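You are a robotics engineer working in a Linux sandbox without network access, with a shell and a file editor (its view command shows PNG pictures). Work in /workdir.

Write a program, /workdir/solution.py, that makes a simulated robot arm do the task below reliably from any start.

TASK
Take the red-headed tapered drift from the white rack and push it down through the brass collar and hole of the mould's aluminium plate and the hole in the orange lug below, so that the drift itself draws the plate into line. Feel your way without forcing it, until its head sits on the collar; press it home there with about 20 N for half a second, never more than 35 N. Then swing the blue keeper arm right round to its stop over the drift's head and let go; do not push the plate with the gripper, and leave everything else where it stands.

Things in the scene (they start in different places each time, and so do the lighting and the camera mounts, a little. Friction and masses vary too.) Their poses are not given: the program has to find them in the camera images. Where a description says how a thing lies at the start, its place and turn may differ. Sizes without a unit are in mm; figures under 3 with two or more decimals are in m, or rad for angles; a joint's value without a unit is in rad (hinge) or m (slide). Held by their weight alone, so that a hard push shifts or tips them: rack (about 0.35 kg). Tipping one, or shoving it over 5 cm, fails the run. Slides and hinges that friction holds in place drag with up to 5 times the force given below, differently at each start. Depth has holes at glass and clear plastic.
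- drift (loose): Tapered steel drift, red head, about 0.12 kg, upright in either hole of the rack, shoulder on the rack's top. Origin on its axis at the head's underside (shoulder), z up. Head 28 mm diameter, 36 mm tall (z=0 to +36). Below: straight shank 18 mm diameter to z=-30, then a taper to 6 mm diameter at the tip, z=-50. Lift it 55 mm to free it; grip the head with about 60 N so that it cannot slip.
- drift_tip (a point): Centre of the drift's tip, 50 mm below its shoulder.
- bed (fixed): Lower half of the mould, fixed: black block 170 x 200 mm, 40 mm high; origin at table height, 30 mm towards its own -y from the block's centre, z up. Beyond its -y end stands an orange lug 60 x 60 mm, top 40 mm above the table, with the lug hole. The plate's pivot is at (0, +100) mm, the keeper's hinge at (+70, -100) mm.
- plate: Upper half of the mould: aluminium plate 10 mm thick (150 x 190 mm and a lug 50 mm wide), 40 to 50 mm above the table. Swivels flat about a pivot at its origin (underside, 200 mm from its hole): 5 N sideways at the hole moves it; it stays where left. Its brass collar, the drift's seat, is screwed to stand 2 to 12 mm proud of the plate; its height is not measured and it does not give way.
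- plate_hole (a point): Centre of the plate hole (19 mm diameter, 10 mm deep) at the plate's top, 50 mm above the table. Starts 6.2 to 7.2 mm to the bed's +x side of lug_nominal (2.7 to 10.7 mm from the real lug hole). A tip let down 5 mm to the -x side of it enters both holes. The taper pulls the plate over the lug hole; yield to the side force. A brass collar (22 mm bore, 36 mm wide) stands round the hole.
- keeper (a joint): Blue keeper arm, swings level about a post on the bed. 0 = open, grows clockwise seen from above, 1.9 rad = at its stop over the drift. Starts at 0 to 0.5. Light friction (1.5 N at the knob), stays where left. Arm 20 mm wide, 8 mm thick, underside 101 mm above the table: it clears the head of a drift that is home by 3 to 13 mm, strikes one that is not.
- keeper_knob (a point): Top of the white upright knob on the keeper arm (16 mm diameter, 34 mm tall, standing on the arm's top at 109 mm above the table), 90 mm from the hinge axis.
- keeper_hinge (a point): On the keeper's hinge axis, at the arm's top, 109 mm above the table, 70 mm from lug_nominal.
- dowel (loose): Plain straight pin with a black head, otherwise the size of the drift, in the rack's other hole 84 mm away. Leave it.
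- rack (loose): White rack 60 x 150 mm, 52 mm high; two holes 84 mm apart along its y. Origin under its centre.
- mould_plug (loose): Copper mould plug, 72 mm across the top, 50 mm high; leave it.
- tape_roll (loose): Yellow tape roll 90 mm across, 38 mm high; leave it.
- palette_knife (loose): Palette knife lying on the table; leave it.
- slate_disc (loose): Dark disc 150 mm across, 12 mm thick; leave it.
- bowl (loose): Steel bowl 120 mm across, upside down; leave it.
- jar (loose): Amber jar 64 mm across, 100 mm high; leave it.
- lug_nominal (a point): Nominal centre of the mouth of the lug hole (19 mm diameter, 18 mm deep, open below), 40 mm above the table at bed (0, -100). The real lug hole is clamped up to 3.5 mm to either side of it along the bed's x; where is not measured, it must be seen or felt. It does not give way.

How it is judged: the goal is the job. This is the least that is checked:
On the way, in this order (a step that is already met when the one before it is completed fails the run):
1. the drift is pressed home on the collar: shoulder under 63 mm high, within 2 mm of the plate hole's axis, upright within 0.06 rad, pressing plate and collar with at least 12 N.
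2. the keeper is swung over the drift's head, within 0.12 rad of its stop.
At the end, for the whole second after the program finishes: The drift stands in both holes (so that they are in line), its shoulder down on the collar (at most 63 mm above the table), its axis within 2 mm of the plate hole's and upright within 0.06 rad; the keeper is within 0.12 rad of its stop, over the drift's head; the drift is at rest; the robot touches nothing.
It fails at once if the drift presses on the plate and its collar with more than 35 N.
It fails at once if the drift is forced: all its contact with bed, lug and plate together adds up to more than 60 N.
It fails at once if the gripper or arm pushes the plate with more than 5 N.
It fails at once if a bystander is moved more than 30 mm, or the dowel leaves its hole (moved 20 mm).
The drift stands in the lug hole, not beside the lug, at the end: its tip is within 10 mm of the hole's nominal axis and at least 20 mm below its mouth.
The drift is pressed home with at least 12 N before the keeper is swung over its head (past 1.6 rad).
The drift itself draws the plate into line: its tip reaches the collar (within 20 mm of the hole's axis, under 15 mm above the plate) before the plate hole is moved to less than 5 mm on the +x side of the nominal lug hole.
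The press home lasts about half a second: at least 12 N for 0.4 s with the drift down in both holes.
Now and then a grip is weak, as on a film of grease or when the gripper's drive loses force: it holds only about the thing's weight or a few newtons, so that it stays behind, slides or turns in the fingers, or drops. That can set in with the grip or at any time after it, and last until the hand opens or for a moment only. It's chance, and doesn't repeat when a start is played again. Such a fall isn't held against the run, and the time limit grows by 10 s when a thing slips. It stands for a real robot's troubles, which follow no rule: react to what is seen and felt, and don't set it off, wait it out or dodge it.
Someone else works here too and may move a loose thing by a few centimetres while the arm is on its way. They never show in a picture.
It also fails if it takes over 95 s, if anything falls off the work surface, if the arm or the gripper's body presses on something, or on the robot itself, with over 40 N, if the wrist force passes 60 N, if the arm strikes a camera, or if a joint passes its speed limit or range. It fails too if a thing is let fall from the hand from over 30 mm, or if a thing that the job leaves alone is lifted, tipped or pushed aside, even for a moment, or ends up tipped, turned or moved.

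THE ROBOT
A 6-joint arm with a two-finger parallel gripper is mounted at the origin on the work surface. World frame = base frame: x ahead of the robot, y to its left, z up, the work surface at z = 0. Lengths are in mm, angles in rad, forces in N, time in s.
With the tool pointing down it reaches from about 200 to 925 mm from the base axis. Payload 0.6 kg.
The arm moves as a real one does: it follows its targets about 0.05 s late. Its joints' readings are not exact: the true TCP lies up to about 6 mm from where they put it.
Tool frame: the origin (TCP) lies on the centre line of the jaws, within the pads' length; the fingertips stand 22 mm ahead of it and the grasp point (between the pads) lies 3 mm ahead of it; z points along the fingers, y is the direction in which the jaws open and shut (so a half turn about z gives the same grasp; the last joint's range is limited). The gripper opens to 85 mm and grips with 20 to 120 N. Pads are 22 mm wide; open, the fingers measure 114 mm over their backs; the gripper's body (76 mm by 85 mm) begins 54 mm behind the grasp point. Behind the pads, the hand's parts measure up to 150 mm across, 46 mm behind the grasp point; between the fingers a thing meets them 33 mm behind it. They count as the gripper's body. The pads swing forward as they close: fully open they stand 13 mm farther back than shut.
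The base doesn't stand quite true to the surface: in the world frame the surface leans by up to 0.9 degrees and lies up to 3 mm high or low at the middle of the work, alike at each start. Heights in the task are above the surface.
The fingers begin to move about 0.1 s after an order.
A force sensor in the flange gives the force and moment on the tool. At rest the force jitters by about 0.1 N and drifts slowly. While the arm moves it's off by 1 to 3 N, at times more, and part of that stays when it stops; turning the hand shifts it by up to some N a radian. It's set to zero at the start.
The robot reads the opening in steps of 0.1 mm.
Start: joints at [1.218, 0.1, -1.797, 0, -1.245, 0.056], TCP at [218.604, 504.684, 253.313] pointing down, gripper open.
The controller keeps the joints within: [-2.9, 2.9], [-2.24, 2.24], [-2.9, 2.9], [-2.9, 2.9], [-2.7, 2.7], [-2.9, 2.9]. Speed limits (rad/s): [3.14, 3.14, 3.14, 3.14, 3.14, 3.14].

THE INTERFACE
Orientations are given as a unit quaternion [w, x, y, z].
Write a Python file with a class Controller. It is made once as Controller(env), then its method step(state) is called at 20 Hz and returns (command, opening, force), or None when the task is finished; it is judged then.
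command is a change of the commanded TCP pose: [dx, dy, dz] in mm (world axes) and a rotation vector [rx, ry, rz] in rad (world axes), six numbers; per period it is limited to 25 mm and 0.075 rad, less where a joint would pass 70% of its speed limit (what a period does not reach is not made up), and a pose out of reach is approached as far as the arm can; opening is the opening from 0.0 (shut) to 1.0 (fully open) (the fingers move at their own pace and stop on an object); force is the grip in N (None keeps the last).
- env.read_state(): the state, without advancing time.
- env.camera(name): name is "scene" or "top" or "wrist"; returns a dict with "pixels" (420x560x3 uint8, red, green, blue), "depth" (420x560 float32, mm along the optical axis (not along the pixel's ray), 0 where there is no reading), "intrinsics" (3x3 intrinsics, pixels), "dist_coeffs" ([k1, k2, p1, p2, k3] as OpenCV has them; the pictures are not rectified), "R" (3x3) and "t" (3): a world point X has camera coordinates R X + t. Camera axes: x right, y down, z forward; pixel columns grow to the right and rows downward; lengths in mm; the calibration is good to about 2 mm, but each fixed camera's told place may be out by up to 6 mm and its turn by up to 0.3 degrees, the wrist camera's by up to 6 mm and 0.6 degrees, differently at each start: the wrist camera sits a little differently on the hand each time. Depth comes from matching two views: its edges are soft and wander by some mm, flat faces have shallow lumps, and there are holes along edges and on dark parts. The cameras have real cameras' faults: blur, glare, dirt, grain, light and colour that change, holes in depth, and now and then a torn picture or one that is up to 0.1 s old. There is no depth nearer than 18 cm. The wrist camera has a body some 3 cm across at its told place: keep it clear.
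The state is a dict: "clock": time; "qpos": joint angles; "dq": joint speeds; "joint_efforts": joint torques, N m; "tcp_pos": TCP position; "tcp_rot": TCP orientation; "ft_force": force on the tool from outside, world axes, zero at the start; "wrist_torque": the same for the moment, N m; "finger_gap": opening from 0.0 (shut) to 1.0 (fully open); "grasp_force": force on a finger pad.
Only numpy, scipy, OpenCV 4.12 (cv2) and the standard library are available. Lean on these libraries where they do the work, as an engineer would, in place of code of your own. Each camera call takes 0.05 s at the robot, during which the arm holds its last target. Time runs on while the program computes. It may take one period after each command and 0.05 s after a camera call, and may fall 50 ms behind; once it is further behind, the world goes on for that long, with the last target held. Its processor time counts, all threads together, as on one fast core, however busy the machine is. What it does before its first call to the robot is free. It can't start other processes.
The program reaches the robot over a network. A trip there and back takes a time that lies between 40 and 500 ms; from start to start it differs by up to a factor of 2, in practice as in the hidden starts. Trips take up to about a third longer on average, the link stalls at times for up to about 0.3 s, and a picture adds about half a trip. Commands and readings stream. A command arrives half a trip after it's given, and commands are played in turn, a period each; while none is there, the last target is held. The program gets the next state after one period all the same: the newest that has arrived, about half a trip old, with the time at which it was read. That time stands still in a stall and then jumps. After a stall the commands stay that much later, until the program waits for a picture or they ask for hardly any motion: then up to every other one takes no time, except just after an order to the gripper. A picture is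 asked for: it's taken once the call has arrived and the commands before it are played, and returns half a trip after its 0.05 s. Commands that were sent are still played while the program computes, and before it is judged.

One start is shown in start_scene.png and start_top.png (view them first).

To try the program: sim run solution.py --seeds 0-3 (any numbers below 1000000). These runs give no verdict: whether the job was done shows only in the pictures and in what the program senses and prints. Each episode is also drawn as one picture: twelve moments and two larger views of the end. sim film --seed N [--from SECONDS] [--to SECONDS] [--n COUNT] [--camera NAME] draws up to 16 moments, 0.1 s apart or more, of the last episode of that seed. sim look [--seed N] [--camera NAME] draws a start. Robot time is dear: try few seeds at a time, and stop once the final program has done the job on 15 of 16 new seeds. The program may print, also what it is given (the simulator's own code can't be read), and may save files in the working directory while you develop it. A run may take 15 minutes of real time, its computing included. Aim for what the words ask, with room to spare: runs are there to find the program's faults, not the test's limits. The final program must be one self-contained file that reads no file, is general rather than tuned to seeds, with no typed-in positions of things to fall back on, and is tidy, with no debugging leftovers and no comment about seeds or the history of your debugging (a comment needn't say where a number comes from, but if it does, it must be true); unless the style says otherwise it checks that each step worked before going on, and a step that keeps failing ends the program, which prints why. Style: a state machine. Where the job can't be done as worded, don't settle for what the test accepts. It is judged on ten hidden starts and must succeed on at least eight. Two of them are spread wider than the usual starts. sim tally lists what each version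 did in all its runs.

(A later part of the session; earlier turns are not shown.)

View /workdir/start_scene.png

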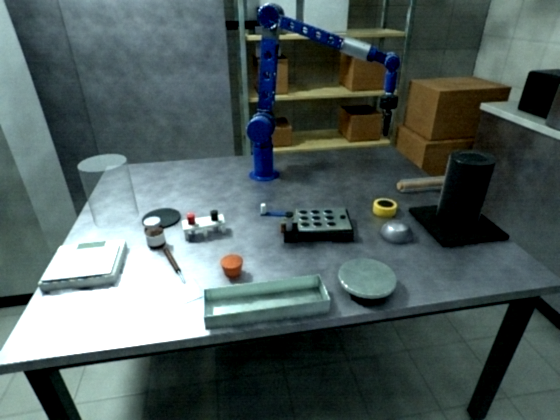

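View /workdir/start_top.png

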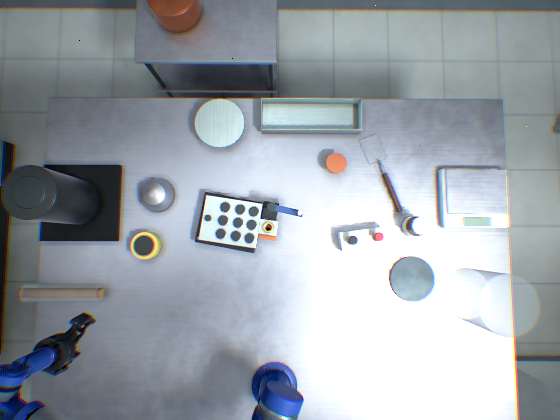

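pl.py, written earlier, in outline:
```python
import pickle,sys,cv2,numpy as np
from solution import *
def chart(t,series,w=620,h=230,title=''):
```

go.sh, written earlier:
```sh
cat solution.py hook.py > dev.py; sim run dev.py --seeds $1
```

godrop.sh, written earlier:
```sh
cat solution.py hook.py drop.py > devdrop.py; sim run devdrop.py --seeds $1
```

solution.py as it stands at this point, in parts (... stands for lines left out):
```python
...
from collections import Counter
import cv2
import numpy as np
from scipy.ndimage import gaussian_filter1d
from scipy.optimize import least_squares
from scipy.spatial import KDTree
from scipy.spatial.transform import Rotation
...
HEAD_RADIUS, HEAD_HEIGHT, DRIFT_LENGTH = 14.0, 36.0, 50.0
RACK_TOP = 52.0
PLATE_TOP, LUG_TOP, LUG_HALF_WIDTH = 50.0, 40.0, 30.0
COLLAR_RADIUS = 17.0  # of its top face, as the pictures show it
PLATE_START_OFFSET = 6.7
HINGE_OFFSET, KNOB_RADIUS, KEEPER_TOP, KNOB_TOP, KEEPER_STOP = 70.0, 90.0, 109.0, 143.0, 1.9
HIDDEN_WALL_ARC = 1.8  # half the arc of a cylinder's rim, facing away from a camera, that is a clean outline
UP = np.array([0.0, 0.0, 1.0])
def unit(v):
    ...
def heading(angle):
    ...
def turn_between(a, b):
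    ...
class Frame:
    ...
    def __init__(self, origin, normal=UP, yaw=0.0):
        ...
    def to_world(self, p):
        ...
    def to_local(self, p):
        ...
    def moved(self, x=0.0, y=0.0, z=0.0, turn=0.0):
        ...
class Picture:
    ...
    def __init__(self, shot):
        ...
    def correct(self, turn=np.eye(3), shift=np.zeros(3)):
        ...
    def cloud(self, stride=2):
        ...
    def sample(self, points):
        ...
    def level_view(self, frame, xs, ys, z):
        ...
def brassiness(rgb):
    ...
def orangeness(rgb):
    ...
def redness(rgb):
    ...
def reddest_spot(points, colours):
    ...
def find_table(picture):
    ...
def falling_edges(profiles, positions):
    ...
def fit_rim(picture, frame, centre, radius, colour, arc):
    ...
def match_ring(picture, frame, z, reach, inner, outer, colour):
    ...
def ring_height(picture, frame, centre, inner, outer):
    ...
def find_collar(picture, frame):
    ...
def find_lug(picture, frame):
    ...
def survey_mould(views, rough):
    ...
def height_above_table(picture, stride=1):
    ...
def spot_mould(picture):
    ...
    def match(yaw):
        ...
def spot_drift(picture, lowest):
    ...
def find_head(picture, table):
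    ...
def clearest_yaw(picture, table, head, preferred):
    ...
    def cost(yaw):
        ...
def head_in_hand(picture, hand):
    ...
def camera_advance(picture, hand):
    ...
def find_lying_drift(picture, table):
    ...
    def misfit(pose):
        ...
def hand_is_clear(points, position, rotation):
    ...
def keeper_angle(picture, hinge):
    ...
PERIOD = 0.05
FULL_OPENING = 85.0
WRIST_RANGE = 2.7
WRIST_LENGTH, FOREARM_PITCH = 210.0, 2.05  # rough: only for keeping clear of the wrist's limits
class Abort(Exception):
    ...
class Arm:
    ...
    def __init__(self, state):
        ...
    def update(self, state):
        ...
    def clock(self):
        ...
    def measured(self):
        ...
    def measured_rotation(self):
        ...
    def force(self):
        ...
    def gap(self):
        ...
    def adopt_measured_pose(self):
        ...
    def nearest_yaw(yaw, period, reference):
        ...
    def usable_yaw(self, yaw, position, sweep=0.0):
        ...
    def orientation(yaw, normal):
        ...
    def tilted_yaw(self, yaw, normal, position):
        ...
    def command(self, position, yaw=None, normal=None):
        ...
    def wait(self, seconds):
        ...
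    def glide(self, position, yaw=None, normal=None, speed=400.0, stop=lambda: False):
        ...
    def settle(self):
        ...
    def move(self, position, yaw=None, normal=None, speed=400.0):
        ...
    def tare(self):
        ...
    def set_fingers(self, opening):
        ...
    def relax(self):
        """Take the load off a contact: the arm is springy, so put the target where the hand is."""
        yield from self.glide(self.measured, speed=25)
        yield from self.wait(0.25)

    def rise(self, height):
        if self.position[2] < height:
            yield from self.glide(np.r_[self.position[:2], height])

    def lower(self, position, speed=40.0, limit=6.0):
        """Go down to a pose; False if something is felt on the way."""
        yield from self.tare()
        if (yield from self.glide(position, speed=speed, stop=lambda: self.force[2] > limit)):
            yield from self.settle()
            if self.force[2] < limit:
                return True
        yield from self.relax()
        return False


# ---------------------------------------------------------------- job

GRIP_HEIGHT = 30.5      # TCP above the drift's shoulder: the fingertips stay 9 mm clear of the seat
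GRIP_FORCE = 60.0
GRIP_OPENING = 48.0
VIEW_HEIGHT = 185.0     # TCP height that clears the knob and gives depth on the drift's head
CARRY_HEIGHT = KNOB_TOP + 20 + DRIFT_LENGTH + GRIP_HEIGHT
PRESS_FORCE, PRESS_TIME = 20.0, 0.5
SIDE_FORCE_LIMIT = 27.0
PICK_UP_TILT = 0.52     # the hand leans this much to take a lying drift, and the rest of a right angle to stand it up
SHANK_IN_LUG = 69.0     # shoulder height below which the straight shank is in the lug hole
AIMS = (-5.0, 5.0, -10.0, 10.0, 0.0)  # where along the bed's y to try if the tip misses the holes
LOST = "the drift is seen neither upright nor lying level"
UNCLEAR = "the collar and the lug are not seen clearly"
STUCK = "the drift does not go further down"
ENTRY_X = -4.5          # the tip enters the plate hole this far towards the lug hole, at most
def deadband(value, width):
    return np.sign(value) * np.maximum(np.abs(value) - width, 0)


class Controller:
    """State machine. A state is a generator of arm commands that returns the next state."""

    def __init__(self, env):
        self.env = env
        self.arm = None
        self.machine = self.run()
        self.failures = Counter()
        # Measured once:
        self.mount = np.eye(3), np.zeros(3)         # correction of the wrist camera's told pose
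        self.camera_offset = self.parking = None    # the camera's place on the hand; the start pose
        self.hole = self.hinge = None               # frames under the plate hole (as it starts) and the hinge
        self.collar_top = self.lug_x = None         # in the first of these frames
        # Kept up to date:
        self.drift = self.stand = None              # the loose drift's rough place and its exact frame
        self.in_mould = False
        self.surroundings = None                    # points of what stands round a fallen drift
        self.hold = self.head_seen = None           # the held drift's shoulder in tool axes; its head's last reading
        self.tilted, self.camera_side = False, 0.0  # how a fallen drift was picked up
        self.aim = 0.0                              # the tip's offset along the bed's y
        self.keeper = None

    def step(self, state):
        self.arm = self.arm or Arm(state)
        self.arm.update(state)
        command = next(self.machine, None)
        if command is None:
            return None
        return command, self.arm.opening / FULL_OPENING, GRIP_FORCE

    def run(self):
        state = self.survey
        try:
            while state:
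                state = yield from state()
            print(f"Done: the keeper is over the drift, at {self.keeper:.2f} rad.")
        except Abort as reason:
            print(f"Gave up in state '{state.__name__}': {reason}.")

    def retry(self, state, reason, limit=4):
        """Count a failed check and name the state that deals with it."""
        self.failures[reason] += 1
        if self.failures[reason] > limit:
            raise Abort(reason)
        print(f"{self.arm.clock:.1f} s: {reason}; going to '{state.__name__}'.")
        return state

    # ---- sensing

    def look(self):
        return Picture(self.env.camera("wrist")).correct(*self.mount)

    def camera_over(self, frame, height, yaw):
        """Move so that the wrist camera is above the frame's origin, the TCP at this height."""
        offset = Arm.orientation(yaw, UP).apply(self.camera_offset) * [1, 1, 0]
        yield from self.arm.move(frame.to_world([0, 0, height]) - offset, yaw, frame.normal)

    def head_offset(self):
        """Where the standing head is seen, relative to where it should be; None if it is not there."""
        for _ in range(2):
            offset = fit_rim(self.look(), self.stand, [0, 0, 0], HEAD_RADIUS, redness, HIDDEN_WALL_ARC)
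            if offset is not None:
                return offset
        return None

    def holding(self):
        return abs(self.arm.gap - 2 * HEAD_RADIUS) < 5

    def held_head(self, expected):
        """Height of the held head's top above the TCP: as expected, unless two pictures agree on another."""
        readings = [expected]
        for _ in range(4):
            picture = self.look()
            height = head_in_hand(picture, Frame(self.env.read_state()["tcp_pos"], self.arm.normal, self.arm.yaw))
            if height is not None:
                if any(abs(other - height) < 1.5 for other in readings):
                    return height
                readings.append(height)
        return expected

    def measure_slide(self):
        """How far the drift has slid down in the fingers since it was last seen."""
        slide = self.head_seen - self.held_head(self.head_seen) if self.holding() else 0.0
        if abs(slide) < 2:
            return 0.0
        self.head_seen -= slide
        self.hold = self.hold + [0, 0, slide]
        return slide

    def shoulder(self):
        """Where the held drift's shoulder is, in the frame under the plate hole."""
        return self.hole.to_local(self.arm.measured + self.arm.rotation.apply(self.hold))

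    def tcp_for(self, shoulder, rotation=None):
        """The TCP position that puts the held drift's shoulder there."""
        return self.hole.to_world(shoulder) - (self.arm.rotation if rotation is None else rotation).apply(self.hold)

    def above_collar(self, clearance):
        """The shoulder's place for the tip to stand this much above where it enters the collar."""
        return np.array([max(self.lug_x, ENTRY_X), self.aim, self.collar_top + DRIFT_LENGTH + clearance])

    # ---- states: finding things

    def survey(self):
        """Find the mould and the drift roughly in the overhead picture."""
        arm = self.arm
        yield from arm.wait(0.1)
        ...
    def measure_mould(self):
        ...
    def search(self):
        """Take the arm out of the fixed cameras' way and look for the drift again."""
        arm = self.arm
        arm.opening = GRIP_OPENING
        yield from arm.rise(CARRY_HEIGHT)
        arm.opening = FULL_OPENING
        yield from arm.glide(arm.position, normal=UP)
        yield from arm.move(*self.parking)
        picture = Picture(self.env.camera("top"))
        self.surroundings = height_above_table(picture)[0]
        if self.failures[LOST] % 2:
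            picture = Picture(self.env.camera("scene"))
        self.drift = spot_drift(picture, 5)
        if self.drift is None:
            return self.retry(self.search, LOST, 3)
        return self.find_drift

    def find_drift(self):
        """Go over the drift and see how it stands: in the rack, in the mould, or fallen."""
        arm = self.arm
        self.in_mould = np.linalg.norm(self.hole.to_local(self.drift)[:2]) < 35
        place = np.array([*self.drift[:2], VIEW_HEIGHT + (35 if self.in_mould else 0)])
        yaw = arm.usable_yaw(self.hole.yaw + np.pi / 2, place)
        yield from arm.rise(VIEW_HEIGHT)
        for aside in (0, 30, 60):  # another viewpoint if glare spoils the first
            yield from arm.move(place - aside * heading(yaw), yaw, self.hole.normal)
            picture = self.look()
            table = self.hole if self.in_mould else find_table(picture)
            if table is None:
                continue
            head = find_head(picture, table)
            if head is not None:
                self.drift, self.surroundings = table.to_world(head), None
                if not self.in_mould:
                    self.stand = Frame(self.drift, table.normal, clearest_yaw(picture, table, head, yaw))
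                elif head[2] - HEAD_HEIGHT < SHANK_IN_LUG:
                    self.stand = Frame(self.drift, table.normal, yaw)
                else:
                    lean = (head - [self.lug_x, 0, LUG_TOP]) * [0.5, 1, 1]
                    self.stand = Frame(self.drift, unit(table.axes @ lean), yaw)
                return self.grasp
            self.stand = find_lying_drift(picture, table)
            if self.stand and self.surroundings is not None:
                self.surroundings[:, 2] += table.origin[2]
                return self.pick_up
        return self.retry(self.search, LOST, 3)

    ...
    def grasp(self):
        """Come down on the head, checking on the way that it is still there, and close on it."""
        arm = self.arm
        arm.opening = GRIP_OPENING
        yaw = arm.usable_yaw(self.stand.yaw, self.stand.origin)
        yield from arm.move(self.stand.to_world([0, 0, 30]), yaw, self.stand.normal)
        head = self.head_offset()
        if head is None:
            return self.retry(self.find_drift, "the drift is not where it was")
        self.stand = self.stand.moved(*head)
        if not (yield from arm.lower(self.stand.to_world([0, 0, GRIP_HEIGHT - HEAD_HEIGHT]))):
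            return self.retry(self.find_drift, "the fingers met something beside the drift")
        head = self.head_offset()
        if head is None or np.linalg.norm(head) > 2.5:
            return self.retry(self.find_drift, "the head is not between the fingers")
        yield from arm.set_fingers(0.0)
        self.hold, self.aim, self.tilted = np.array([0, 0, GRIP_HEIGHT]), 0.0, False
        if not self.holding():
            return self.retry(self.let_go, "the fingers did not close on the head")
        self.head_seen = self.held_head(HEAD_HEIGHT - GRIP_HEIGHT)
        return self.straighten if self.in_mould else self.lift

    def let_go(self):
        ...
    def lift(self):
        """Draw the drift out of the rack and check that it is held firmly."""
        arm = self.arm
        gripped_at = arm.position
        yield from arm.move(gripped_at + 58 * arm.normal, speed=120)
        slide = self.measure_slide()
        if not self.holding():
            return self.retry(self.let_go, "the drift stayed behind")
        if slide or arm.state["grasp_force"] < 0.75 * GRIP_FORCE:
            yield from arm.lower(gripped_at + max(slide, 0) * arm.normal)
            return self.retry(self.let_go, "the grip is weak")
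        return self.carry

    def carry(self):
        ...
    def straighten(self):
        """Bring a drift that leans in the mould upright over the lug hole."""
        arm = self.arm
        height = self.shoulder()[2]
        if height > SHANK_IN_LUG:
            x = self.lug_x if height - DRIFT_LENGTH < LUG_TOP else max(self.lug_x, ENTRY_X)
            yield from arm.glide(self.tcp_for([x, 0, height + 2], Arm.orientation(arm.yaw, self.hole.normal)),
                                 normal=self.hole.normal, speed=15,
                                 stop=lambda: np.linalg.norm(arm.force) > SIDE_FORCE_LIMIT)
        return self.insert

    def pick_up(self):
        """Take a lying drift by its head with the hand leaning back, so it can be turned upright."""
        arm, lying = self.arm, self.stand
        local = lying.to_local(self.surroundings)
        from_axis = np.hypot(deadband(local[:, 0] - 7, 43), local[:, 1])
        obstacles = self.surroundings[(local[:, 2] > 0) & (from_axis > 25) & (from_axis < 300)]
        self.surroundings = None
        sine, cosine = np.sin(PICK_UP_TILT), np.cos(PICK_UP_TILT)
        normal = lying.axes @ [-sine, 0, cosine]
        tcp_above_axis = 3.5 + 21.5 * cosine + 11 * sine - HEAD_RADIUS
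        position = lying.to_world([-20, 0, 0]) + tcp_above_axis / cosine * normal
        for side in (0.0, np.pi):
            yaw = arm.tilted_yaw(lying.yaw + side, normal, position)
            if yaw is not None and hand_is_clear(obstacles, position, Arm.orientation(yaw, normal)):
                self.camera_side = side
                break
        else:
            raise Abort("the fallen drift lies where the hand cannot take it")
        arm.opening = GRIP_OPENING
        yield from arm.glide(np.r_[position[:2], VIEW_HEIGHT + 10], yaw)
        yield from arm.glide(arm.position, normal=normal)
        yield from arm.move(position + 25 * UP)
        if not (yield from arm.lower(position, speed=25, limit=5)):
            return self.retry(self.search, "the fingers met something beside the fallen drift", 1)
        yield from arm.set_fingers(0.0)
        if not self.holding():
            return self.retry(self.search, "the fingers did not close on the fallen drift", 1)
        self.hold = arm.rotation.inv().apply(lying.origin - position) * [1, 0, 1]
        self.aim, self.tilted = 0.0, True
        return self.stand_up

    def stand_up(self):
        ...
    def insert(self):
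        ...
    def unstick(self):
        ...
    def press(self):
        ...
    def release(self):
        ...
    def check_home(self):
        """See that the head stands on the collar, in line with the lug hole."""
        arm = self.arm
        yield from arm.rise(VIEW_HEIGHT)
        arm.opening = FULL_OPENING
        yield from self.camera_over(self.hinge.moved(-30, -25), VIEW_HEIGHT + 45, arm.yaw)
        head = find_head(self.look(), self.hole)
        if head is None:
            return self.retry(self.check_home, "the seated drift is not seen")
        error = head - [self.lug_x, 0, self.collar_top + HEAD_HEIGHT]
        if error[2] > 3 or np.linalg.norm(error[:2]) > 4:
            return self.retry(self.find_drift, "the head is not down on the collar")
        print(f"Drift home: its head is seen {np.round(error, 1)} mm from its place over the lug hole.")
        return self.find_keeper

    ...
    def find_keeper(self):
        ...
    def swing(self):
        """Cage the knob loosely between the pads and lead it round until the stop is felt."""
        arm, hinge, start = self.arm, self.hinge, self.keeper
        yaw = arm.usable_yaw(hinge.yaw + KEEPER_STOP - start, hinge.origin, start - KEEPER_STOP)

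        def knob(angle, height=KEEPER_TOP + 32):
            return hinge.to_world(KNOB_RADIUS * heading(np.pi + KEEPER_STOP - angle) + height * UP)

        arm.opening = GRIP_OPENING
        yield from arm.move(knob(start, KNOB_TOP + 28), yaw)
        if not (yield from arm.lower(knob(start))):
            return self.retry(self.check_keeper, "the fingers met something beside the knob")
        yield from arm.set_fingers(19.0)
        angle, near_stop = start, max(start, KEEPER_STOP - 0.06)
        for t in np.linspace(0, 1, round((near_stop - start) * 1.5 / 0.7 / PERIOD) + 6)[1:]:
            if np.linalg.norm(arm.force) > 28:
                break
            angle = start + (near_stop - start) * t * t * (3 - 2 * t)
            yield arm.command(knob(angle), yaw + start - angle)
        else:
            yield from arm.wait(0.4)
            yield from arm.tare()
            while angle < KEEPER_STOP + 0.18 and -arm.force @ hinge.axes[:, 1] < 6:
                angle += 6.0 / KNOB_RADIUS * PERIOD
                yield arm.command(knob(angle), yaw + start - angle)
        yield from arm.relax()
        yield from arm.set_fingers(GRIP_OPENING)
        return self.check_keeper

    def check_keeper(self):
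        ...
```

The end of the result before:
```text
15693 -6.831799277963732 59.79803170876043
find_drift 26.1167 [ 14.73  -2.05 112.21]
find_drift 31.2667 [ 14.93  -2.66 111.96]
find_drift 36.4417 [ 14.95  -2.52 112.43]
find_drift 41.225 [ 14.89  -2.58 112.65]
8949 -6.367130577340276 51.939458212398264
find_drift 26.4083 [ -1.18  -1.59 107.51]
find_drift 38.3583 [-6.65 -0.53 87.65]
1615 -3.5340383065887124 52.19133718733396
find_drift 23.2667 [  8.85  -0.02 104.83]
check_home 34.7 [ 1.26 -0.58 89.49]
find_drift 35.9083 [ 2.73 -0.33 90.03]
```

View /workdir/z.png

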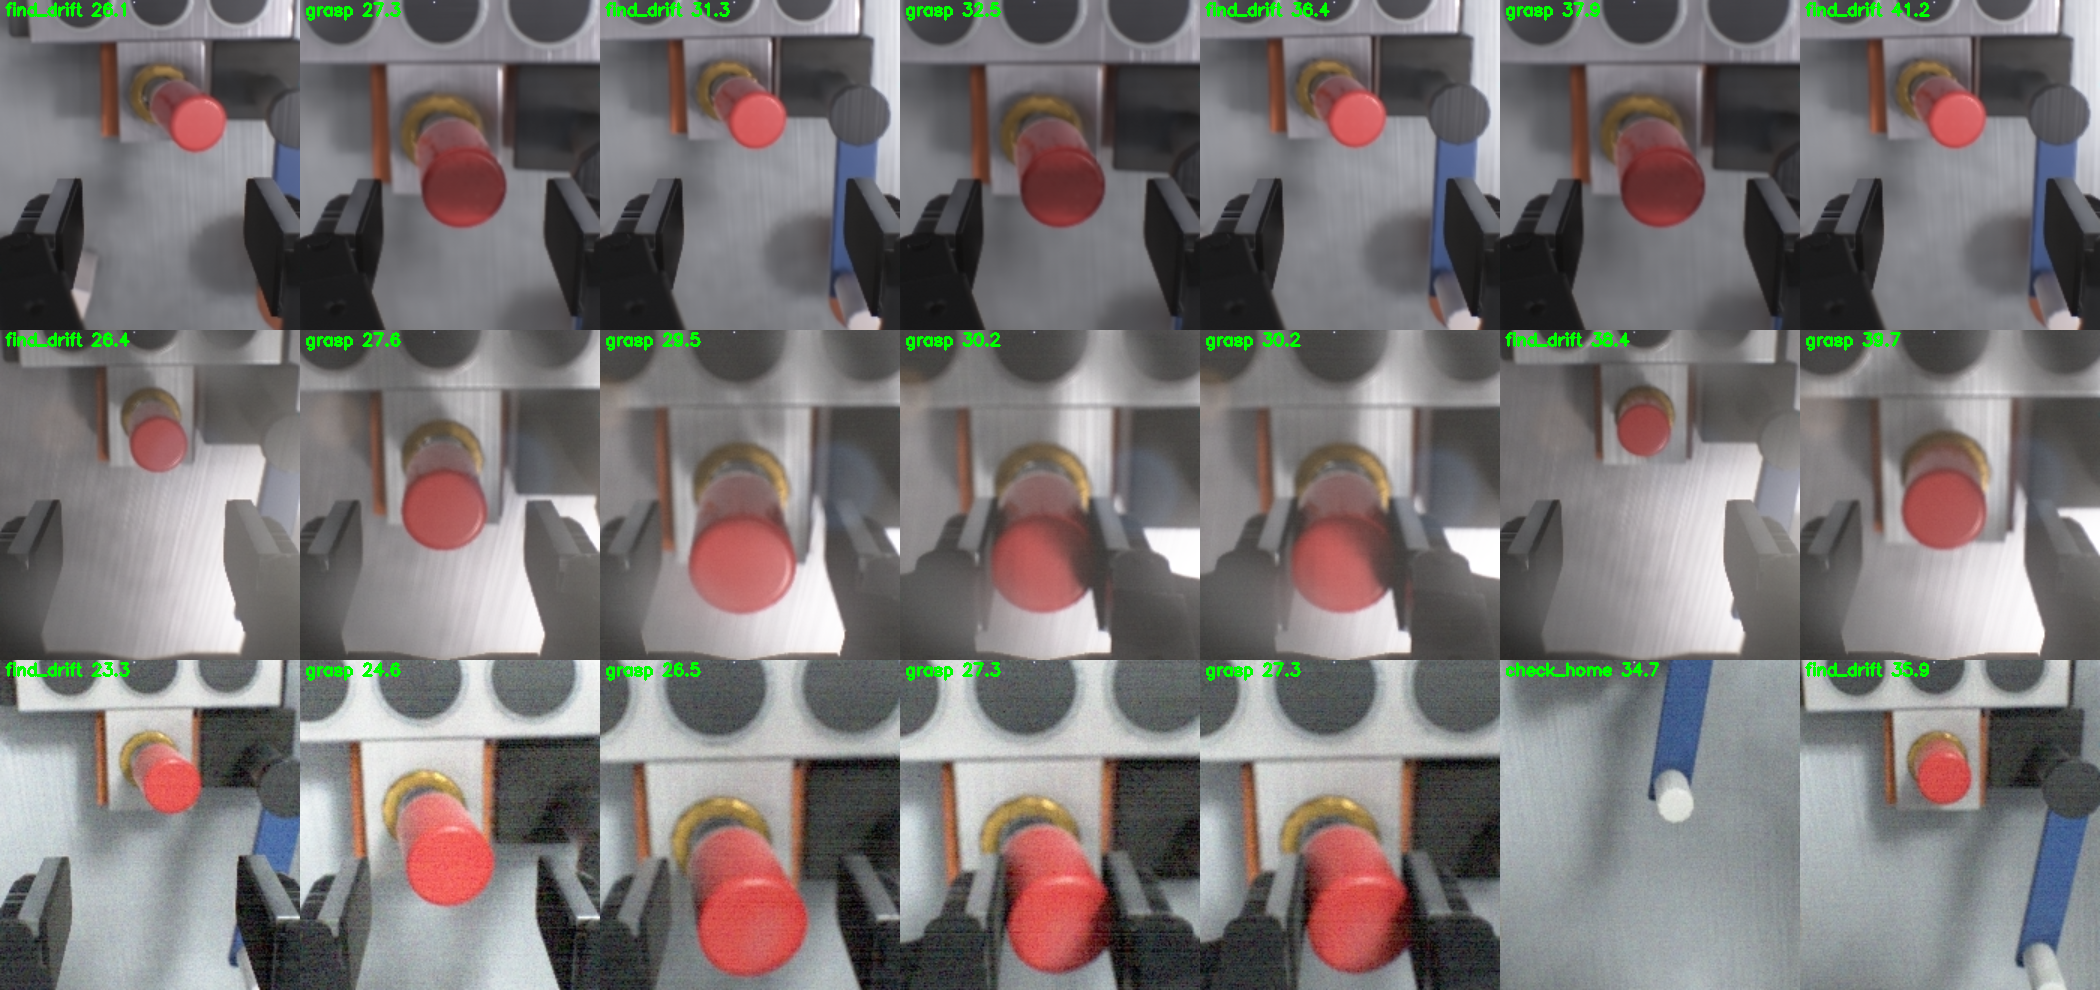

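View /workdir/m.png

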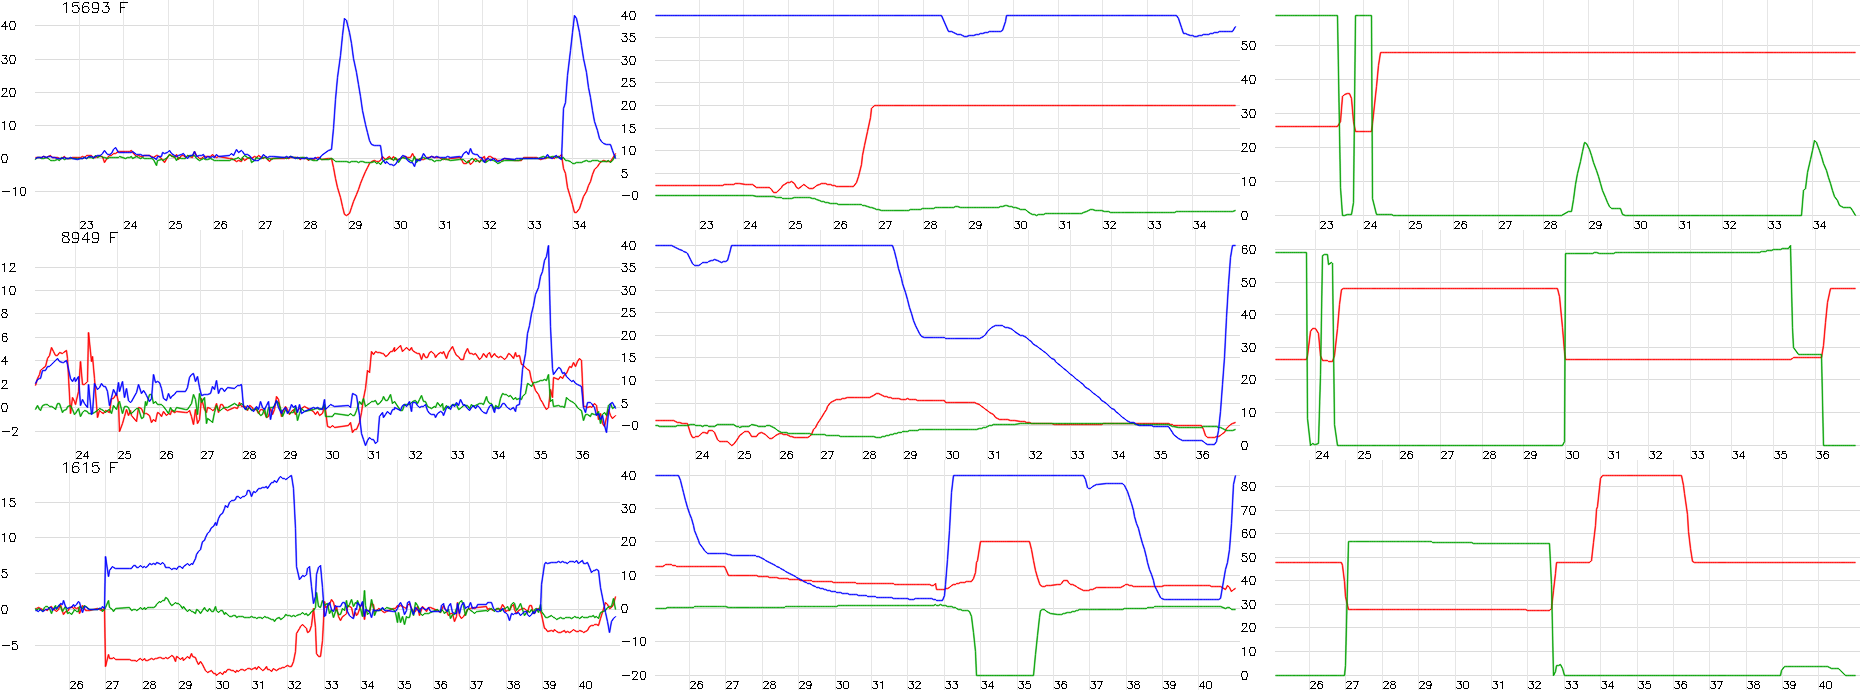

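```bash
cd /workdir; python3 - <<'E'
s=open('solution.py').read()
def rep(a,b):
    global s
    assert a in s,a
    s=s.replace(a,b,1)
def between(a,b,new):
    global s
    i=s.index(a); j=s.index(b,i); s=s[:i]+new+s[j:]
between("                if not self.in_mould:\n                    self.stand","                return self.grasp",'''                if self.in_mould:
                    self.stand = self.stand_in_mould(head)
                else:
                    self.stand = Frame(self.drift, table.normal, clearest_yaw(picture, table, head, yaw))
''')
rep('''    # ---- states: finding''','''    def stand_in_mould(self, head):
        """Frame on the head of a drift that stands in the mould, with the hand's yaw for it.

        A drift that is not home leans on the lug hole's +x edge, towards the keeper's post;
        the jaws are then turned across the lean so that no finger comes down on the post."""
        play = 0.5 + 0.3 * np.clip(head[2] - HEAD_HEIGHT - SHANK_IN_LUG, 0, 20)
        axis = head - [self.lug_x + play, 0, LUG_TOP]
        if head[0] - self.lug_x < 2.5 and head[2] - HEAD_HEIGHT < SHANK_IN_LUG:
            return self.hole.moved(*head, turn=np.pi / 2)
        return Frame(self.hole.to_world(head), unit(self.hole.axes @ axis), self.hole.yaw)

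    # ---- states: finding''')
rep('''        if height > SHANK_IN_LUG:
            x = self.lug_x if height - DRIFT_LENGTH < LUG_TOP else max(self.lug_x, ENTRY_X)
            yield from arm.glide(self.tcp_for([x, 0, height + 2], Arm.orientation(arm.yaw, self.hole.normal)),
                                 normal=self.hole.normal, speed=15,
                                 stop=lambda: np.linalg.norm(arm.force) > SIDE_FORCE_LIMIT)
''','''        if not np.allclose(arm.normal, self.hole.normal):
            x = self.lug_x if height - DRIFT_LENGTH < LUG_TOP else max(self.lug_x, ENTRY_X)
            yield from arm.glide(self.tcp_for([x, 0, height + 3], Arm.orientation(arm.yaw, self.hole.normal)),
                                 normal=self.hole.normal, speed=15,
                                 stop=lambda: np.linalg.norm(arm.force) > PRESS_FORCE)
''')
rep("GRIP_OPENING = 48.0","GRIP_OPENING = 40.0     # any wider and a knuckle touches the keeper's post when the collar is low\nWIDE_OPENING = 48.0")
rep('''        arm.opening = GRIP_OPENING
        yield from arm.glide(np.r_[position[:2], VIEW''','''        arm.opening = WIDE_OPENING
        yield from arm.glide(np.r_[position[:2], VIEW''')
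rep('''        arm.opening = GRIP_OPENING
        yield from arm.move(knob(''','''        arm.opening = WIDE_OPENING
        yield from arm.move(knob(''')
rep("def lower(self, position, speed=40.0, limit=6.0)","def lower(self, position, limit=6.0)")
rep("self.glide(position, speed=speed, stop=lambda: self.force[2] > limit)","self.glide(position, speed=25, stop=lambda: self.force[2] > limit)")
rep("position, speed=25, limit=5)","position, limit=5)")
rep("self.glide(self.measured, speed=25)","self.glide(self.measured, speed=40)")
rep("np.linalg.norm(error[:2]) > 4:","np.linalg.norm(error[:2]) > 3:")
rep('"the head is not down on the collar"','"the head is not down and in line on the collar"')
rep("self.stand.to_world([0, 0, 30]), yaw","self.stand.to_world([0, 0, 28]), yaw")
rep("knob(start, KNOB_TOP + 28)","knob(start, KNOB_TOP + 26)")
rep('''            yield from arm.lower(gripped_at + max(slide, 0) * arm.normal)''','''            yield from arm.lower(gripped_at + max(slide, 0) * arm.normal)''')
open('solution.py','w').write(s)
E
echo "70" > cnt; bash godrop.sh 29 | grep -v drawn; echo "52" > cnt; bash godrop.sh 27 | grep -v drawn;  echo "62" > cnt; bash godrop.sh 12 | grep -v drawn; python3 pl.py straighten,insert,press,release 1615 15693 7482
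```

View /workdir/m.png

```text
seed 29: ran (53.1 s, 0.35 s of it while the program computed)
  peaks (forces smoothed over 0.04 s; joint_speed as a share of its limit): {'wrist_N': 18.96, 'joint_speed': 0.43}
  printed:
    test release at tip 70.0
    21.3 s: the drift slipped on its way down; going to 'let_go'.
    Pressed home with 20 N.
    Drift home: its head is seen [-0.3 -1.4 -0.5] mm from its place over the lug hole.
    Done: the keeper is over the drift, at 1.88 rad.
    survey@0.0 measure_mould@0.1 find_drift@8.1 grasp@10.8 lift@15.2 carry@16.8 insert@20.5 let_go@21.3 find_drift@22.8 grasp@23.8 straighten@29.7 insert@31.1 press@34.8 release@35.9 check_home@36.6 find_keeper@38.2 swing@38.5 check_keeper@50.1 end@51.6
    id 1615 collar 52.2 lug -3.5
1 run
seed 27: ran (58.37 s, 0.38 s of it while the program computed)
  peaks (forces smoothed over 0.04 s; joint_speed as a share of its limit): {'wrist_N': 19.6, 'joint_speed': 0.43}
  printed:
    test release at tip 52.0
    24.3 s: the drift slipped on its way down; going to 'let_go'.
    Pressed home with 19 N.
    Drift home: its head is seen [-0.7 -0.7 -0.8] mm from its place over the lug hole.
    Done: the keeper is over the drift, at 1.89 rad.
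    survey@0.0 measure_mould@0.1 find_drift@8.2 grasp@10.5 lift@14.9 carry@16.4 insert@20.0 let_go@24.3 find_drift@25.4 grasp@26.6 straighten@32.7 insert@35.0 press@39.0 release@40.3 check_home@41.0 find_keeper@42.7 swing@43.0 check_keeper@55.4 end@56.9
    id 15693 collar 59.8 lug -6.8
1 run
seed 12: ran (58.12 s, 0.36 s of it while the program computed)
  peaks (forces smoothed over 0.04 s; joint_speed as a share of its limit): {'wrist_N': 20.23, 'joint_speed': 0.43}
  printed:
    test release at tip 62.0
    22.8 s: the drift slipped on its way down; going to 'let_go'.
    Pressed home with 19 N.
    Drift home: its head is seen [ 0.  -1.  -0.6] mm from its place over the lug hole.
    Done: the keeper is over the drift, at 1.89 rad.
    survey@0.0 measure_mould@0.1 find_drift@8.2 grasp@10.9 lift@15.3 carry@16.9 insert@20.9 let_go@22.8 find_drift@24.1 grasp@25.1 straighten@31.6 insert@34.4 press@38.8 release@39.9 check_home@40.6 find_keeper@42.3 swing@42.5 check_keeper@55.1 end@56.6
    id 7482 collar 57.4 lug -9.0
1 run
```

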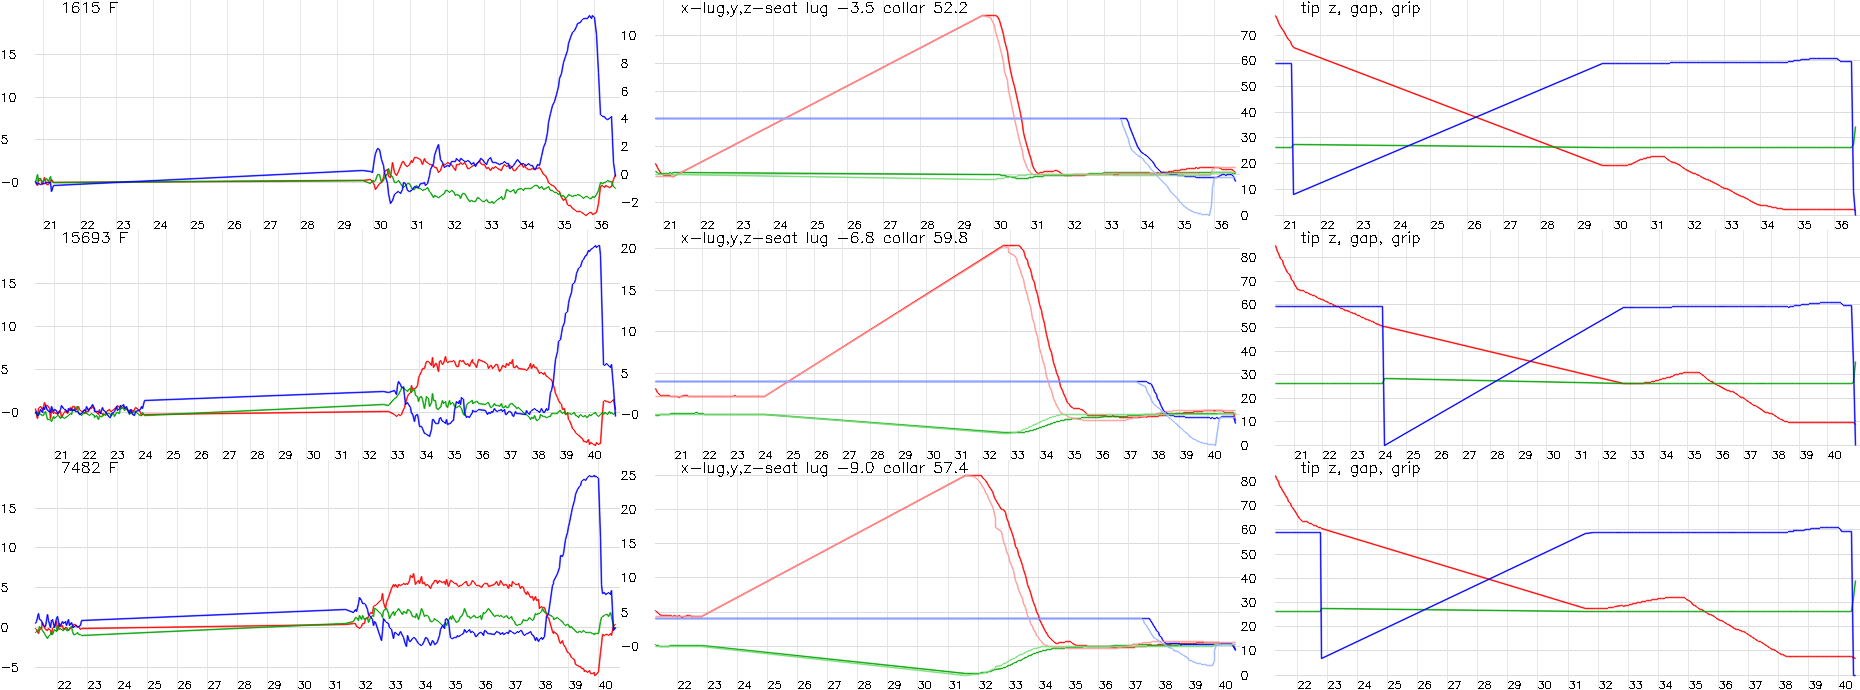

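```bash
cd /workdir; sed -i "s/# any wider and a knuckle touches the keeper's post when the collar is low/# kept small: in the mould a knuckle passes close to the keeper's post/" solution.py
bash go.sh 29 | grep -v drawn; python3 pl.py insert,press,release,check_home 1615
cat > drop.py <<'E'

_C2=Controller
class Controller(_C2):
    """test only: opens the fingers in mid-carry"""
    n=0; when=None
    def step(s,st):
        r=_C2.step(s,st)
        if r is None: return r
        if s._name()=='carry' or s.n:
            s.n+=1
            if s.when is None: s.when=int(np.random.default_rng(int(abs(s._shots[0][2]['t'][0])*1000)).integers(17,25)); print('test drop at step',s.when)
            if s.when<=s.n<s.when+4: return r[0],0.42,r[2]
        return r
E
bash godrop.sh 30-33 | grep -v drawn
```

View /workdir/m.png

```text
seed 29: ran (48.48 s, 0.38 s of it while the program computed)
  peaks (forces smoothed over 0.04 s; joint_speed as a share of its limit): {'wrist_N': 18.64, 'joint_speed': 0.43}
  printed:
    Pressed home with 19 N.
    Drift home: its head is seen [-0.1 -1.3 -0.7] mm from its place over the lug hole.
    Done: the keeper is over the drift, at 1.88 rad.
    survey@0.0 measure_mould@0.1 find_drift@8.1 grasp@10.8 lift@15.2 carry@16.6 insert@20.3 press@31.2 release@32.2 check_home@32.9 find_keeper@34.8 swing@35.0 check_keeper@45.5 end@47.0
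    id 1615 collar 52.2 lug -3.5
1 run
seed 30: ran (63.55 s, 0.49 s of it while the program computed)
  peaks (forces smoothed over 0.04 s; joint_speed as a share of its limit): {'wrist_N': 12.24, 'joint_speed': 0.43}
  printed:
    test drop at step 23
    17.7 s: the drift fell from the hand; going to 'search'.
    55.3 s: the drift is seen neither upright nor lying level; going to 'search'.
    Gave up in state 'pick_up': the fallen drift lies where the hand cannot take it.
    survey@0.0 measure_mould@0.1 find_drift@7.8 grasp@10.3 lift@14.8 carry@16.2 search@17.7 find_drift@21.0 pick_up@26.4 stand_up@33.1 insert@40.5 let_go@48.9 find_drift@50.1 search@55.3 find_drift@58.7 end@62.0
    id 7021 collar 56.3 lug -8.8
seed 31: ran (79.35 s, 0.39 s of it while the program computed)
  peaks (forces smoothed over 0.04 s; joint_speed as a share of its limit): {'wrist_N': 19.45, 'joint_speed': 0.43}
  printed:
    test drop at step 24
    18.6 s: the drift fell from the hand; going to 'search'.
    Pressed home with 19 N.
    Drift home: its head is seen [-0.9 -0.6 -0.5] mm from its place over the lug hole.
    Done: the keeper is over the drift, at 1.89 rad.
    survey@0.0 measure_mould@0.1 find_drift@8.3 grasp@10.6 lift@15.4 carry@16.9 search@18.6 find_drift@21.9 pick_up@25.1 stand_up@33.6 insert@42.7 let_go@51.0 find_drift@52.4 grasp@55.7 insert@60.5 press@61.2 release@62.2 check_home@62.9 find_keeper@65.0 swing@65.3 check_keeper@76.3 end@77.8
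    id 20289 collar 56.6 lug -5.8
seed 32: ran (26.99 s, 0.53 s of it while the program computed)
  peaks (forces smoothed over 0.04 s; joint_speed as a share of its limit): {'wrist_N': 4.46, 'joint_speed': 0.43}
  printed:
    test drop at step 24
    18.8 s: the drift fell from the hand; going to 'search'.
    Gave up in state 'pick_up': the fallen drift lies where the hand cannot take it.
    survey@0.0 measure_mould@0.1 find_drift@8.6 grasp@11.0 lift@15.7 carry@17.1 search@18.8 find_drift@22.1 end@25.4
    id 16196 collar 52.4 lug -8.2
seed 33: ran (25.85 s, 0.47 s of it while the program computed)
  peaks (forces smoothed over 0.04 s; joint_speed as a share of its limit): {'wrist_N': 4.06, 'joint_speed': 0.43}
  printed:
    test drop at step 17
    18.0 s: the drift fell from the hand; going to 'search'.
    Gave up in state 'pick_up': the fallen drift lies where the hand cannot take it.
    survey@0.0 measure_mould@0.1 find_drift@8.3 grasp@10.7 lift@15.3 carry@16.7 search@18.0 find_drift@21.3 end@24.3
    id 12246 collar 57.2 lug -3.2
4 run
```

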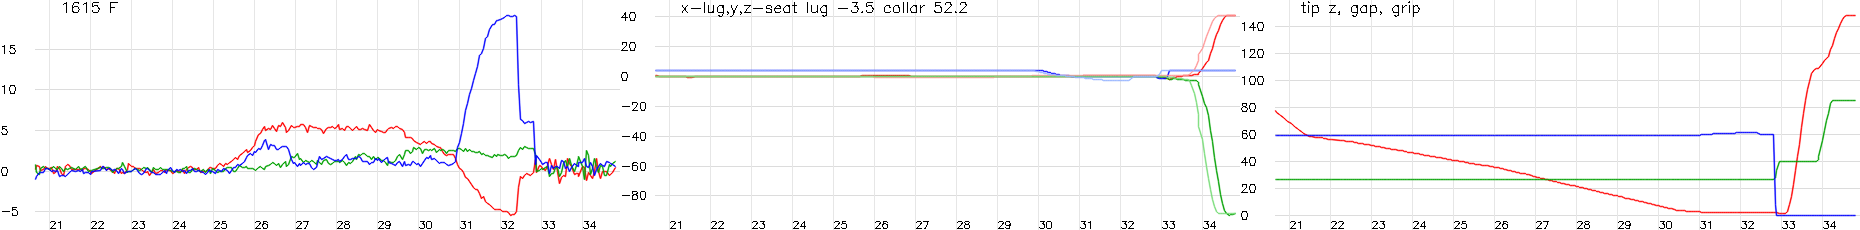

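```bash
cd /workdir; python3 - <<'E'
from pl import *
ims=[]
for i in (7021,20289,16196,12246):
    sh=load(i)[0]; j=[n for n,x in enumerate(sh) if x[1]=='search'][0]
    ims.append(np.vstack([sh[j][2]['pixels'][...,::-1],sh[j+1][2]['pixels'][...,::-1]]))
cv2.imwrite('z.png',np.hstack(ims))
E
python3 pl.py stand_up,insert 7021 20289; sim film --seed 30 --from 32 --to 51 --n 12 --camera wrist
```

View /workdir/z.png

View /workdir/m.png

View /workdir/pics/part_2_30.png

```text
picture: /workdir/pics/part_2_30.png
```

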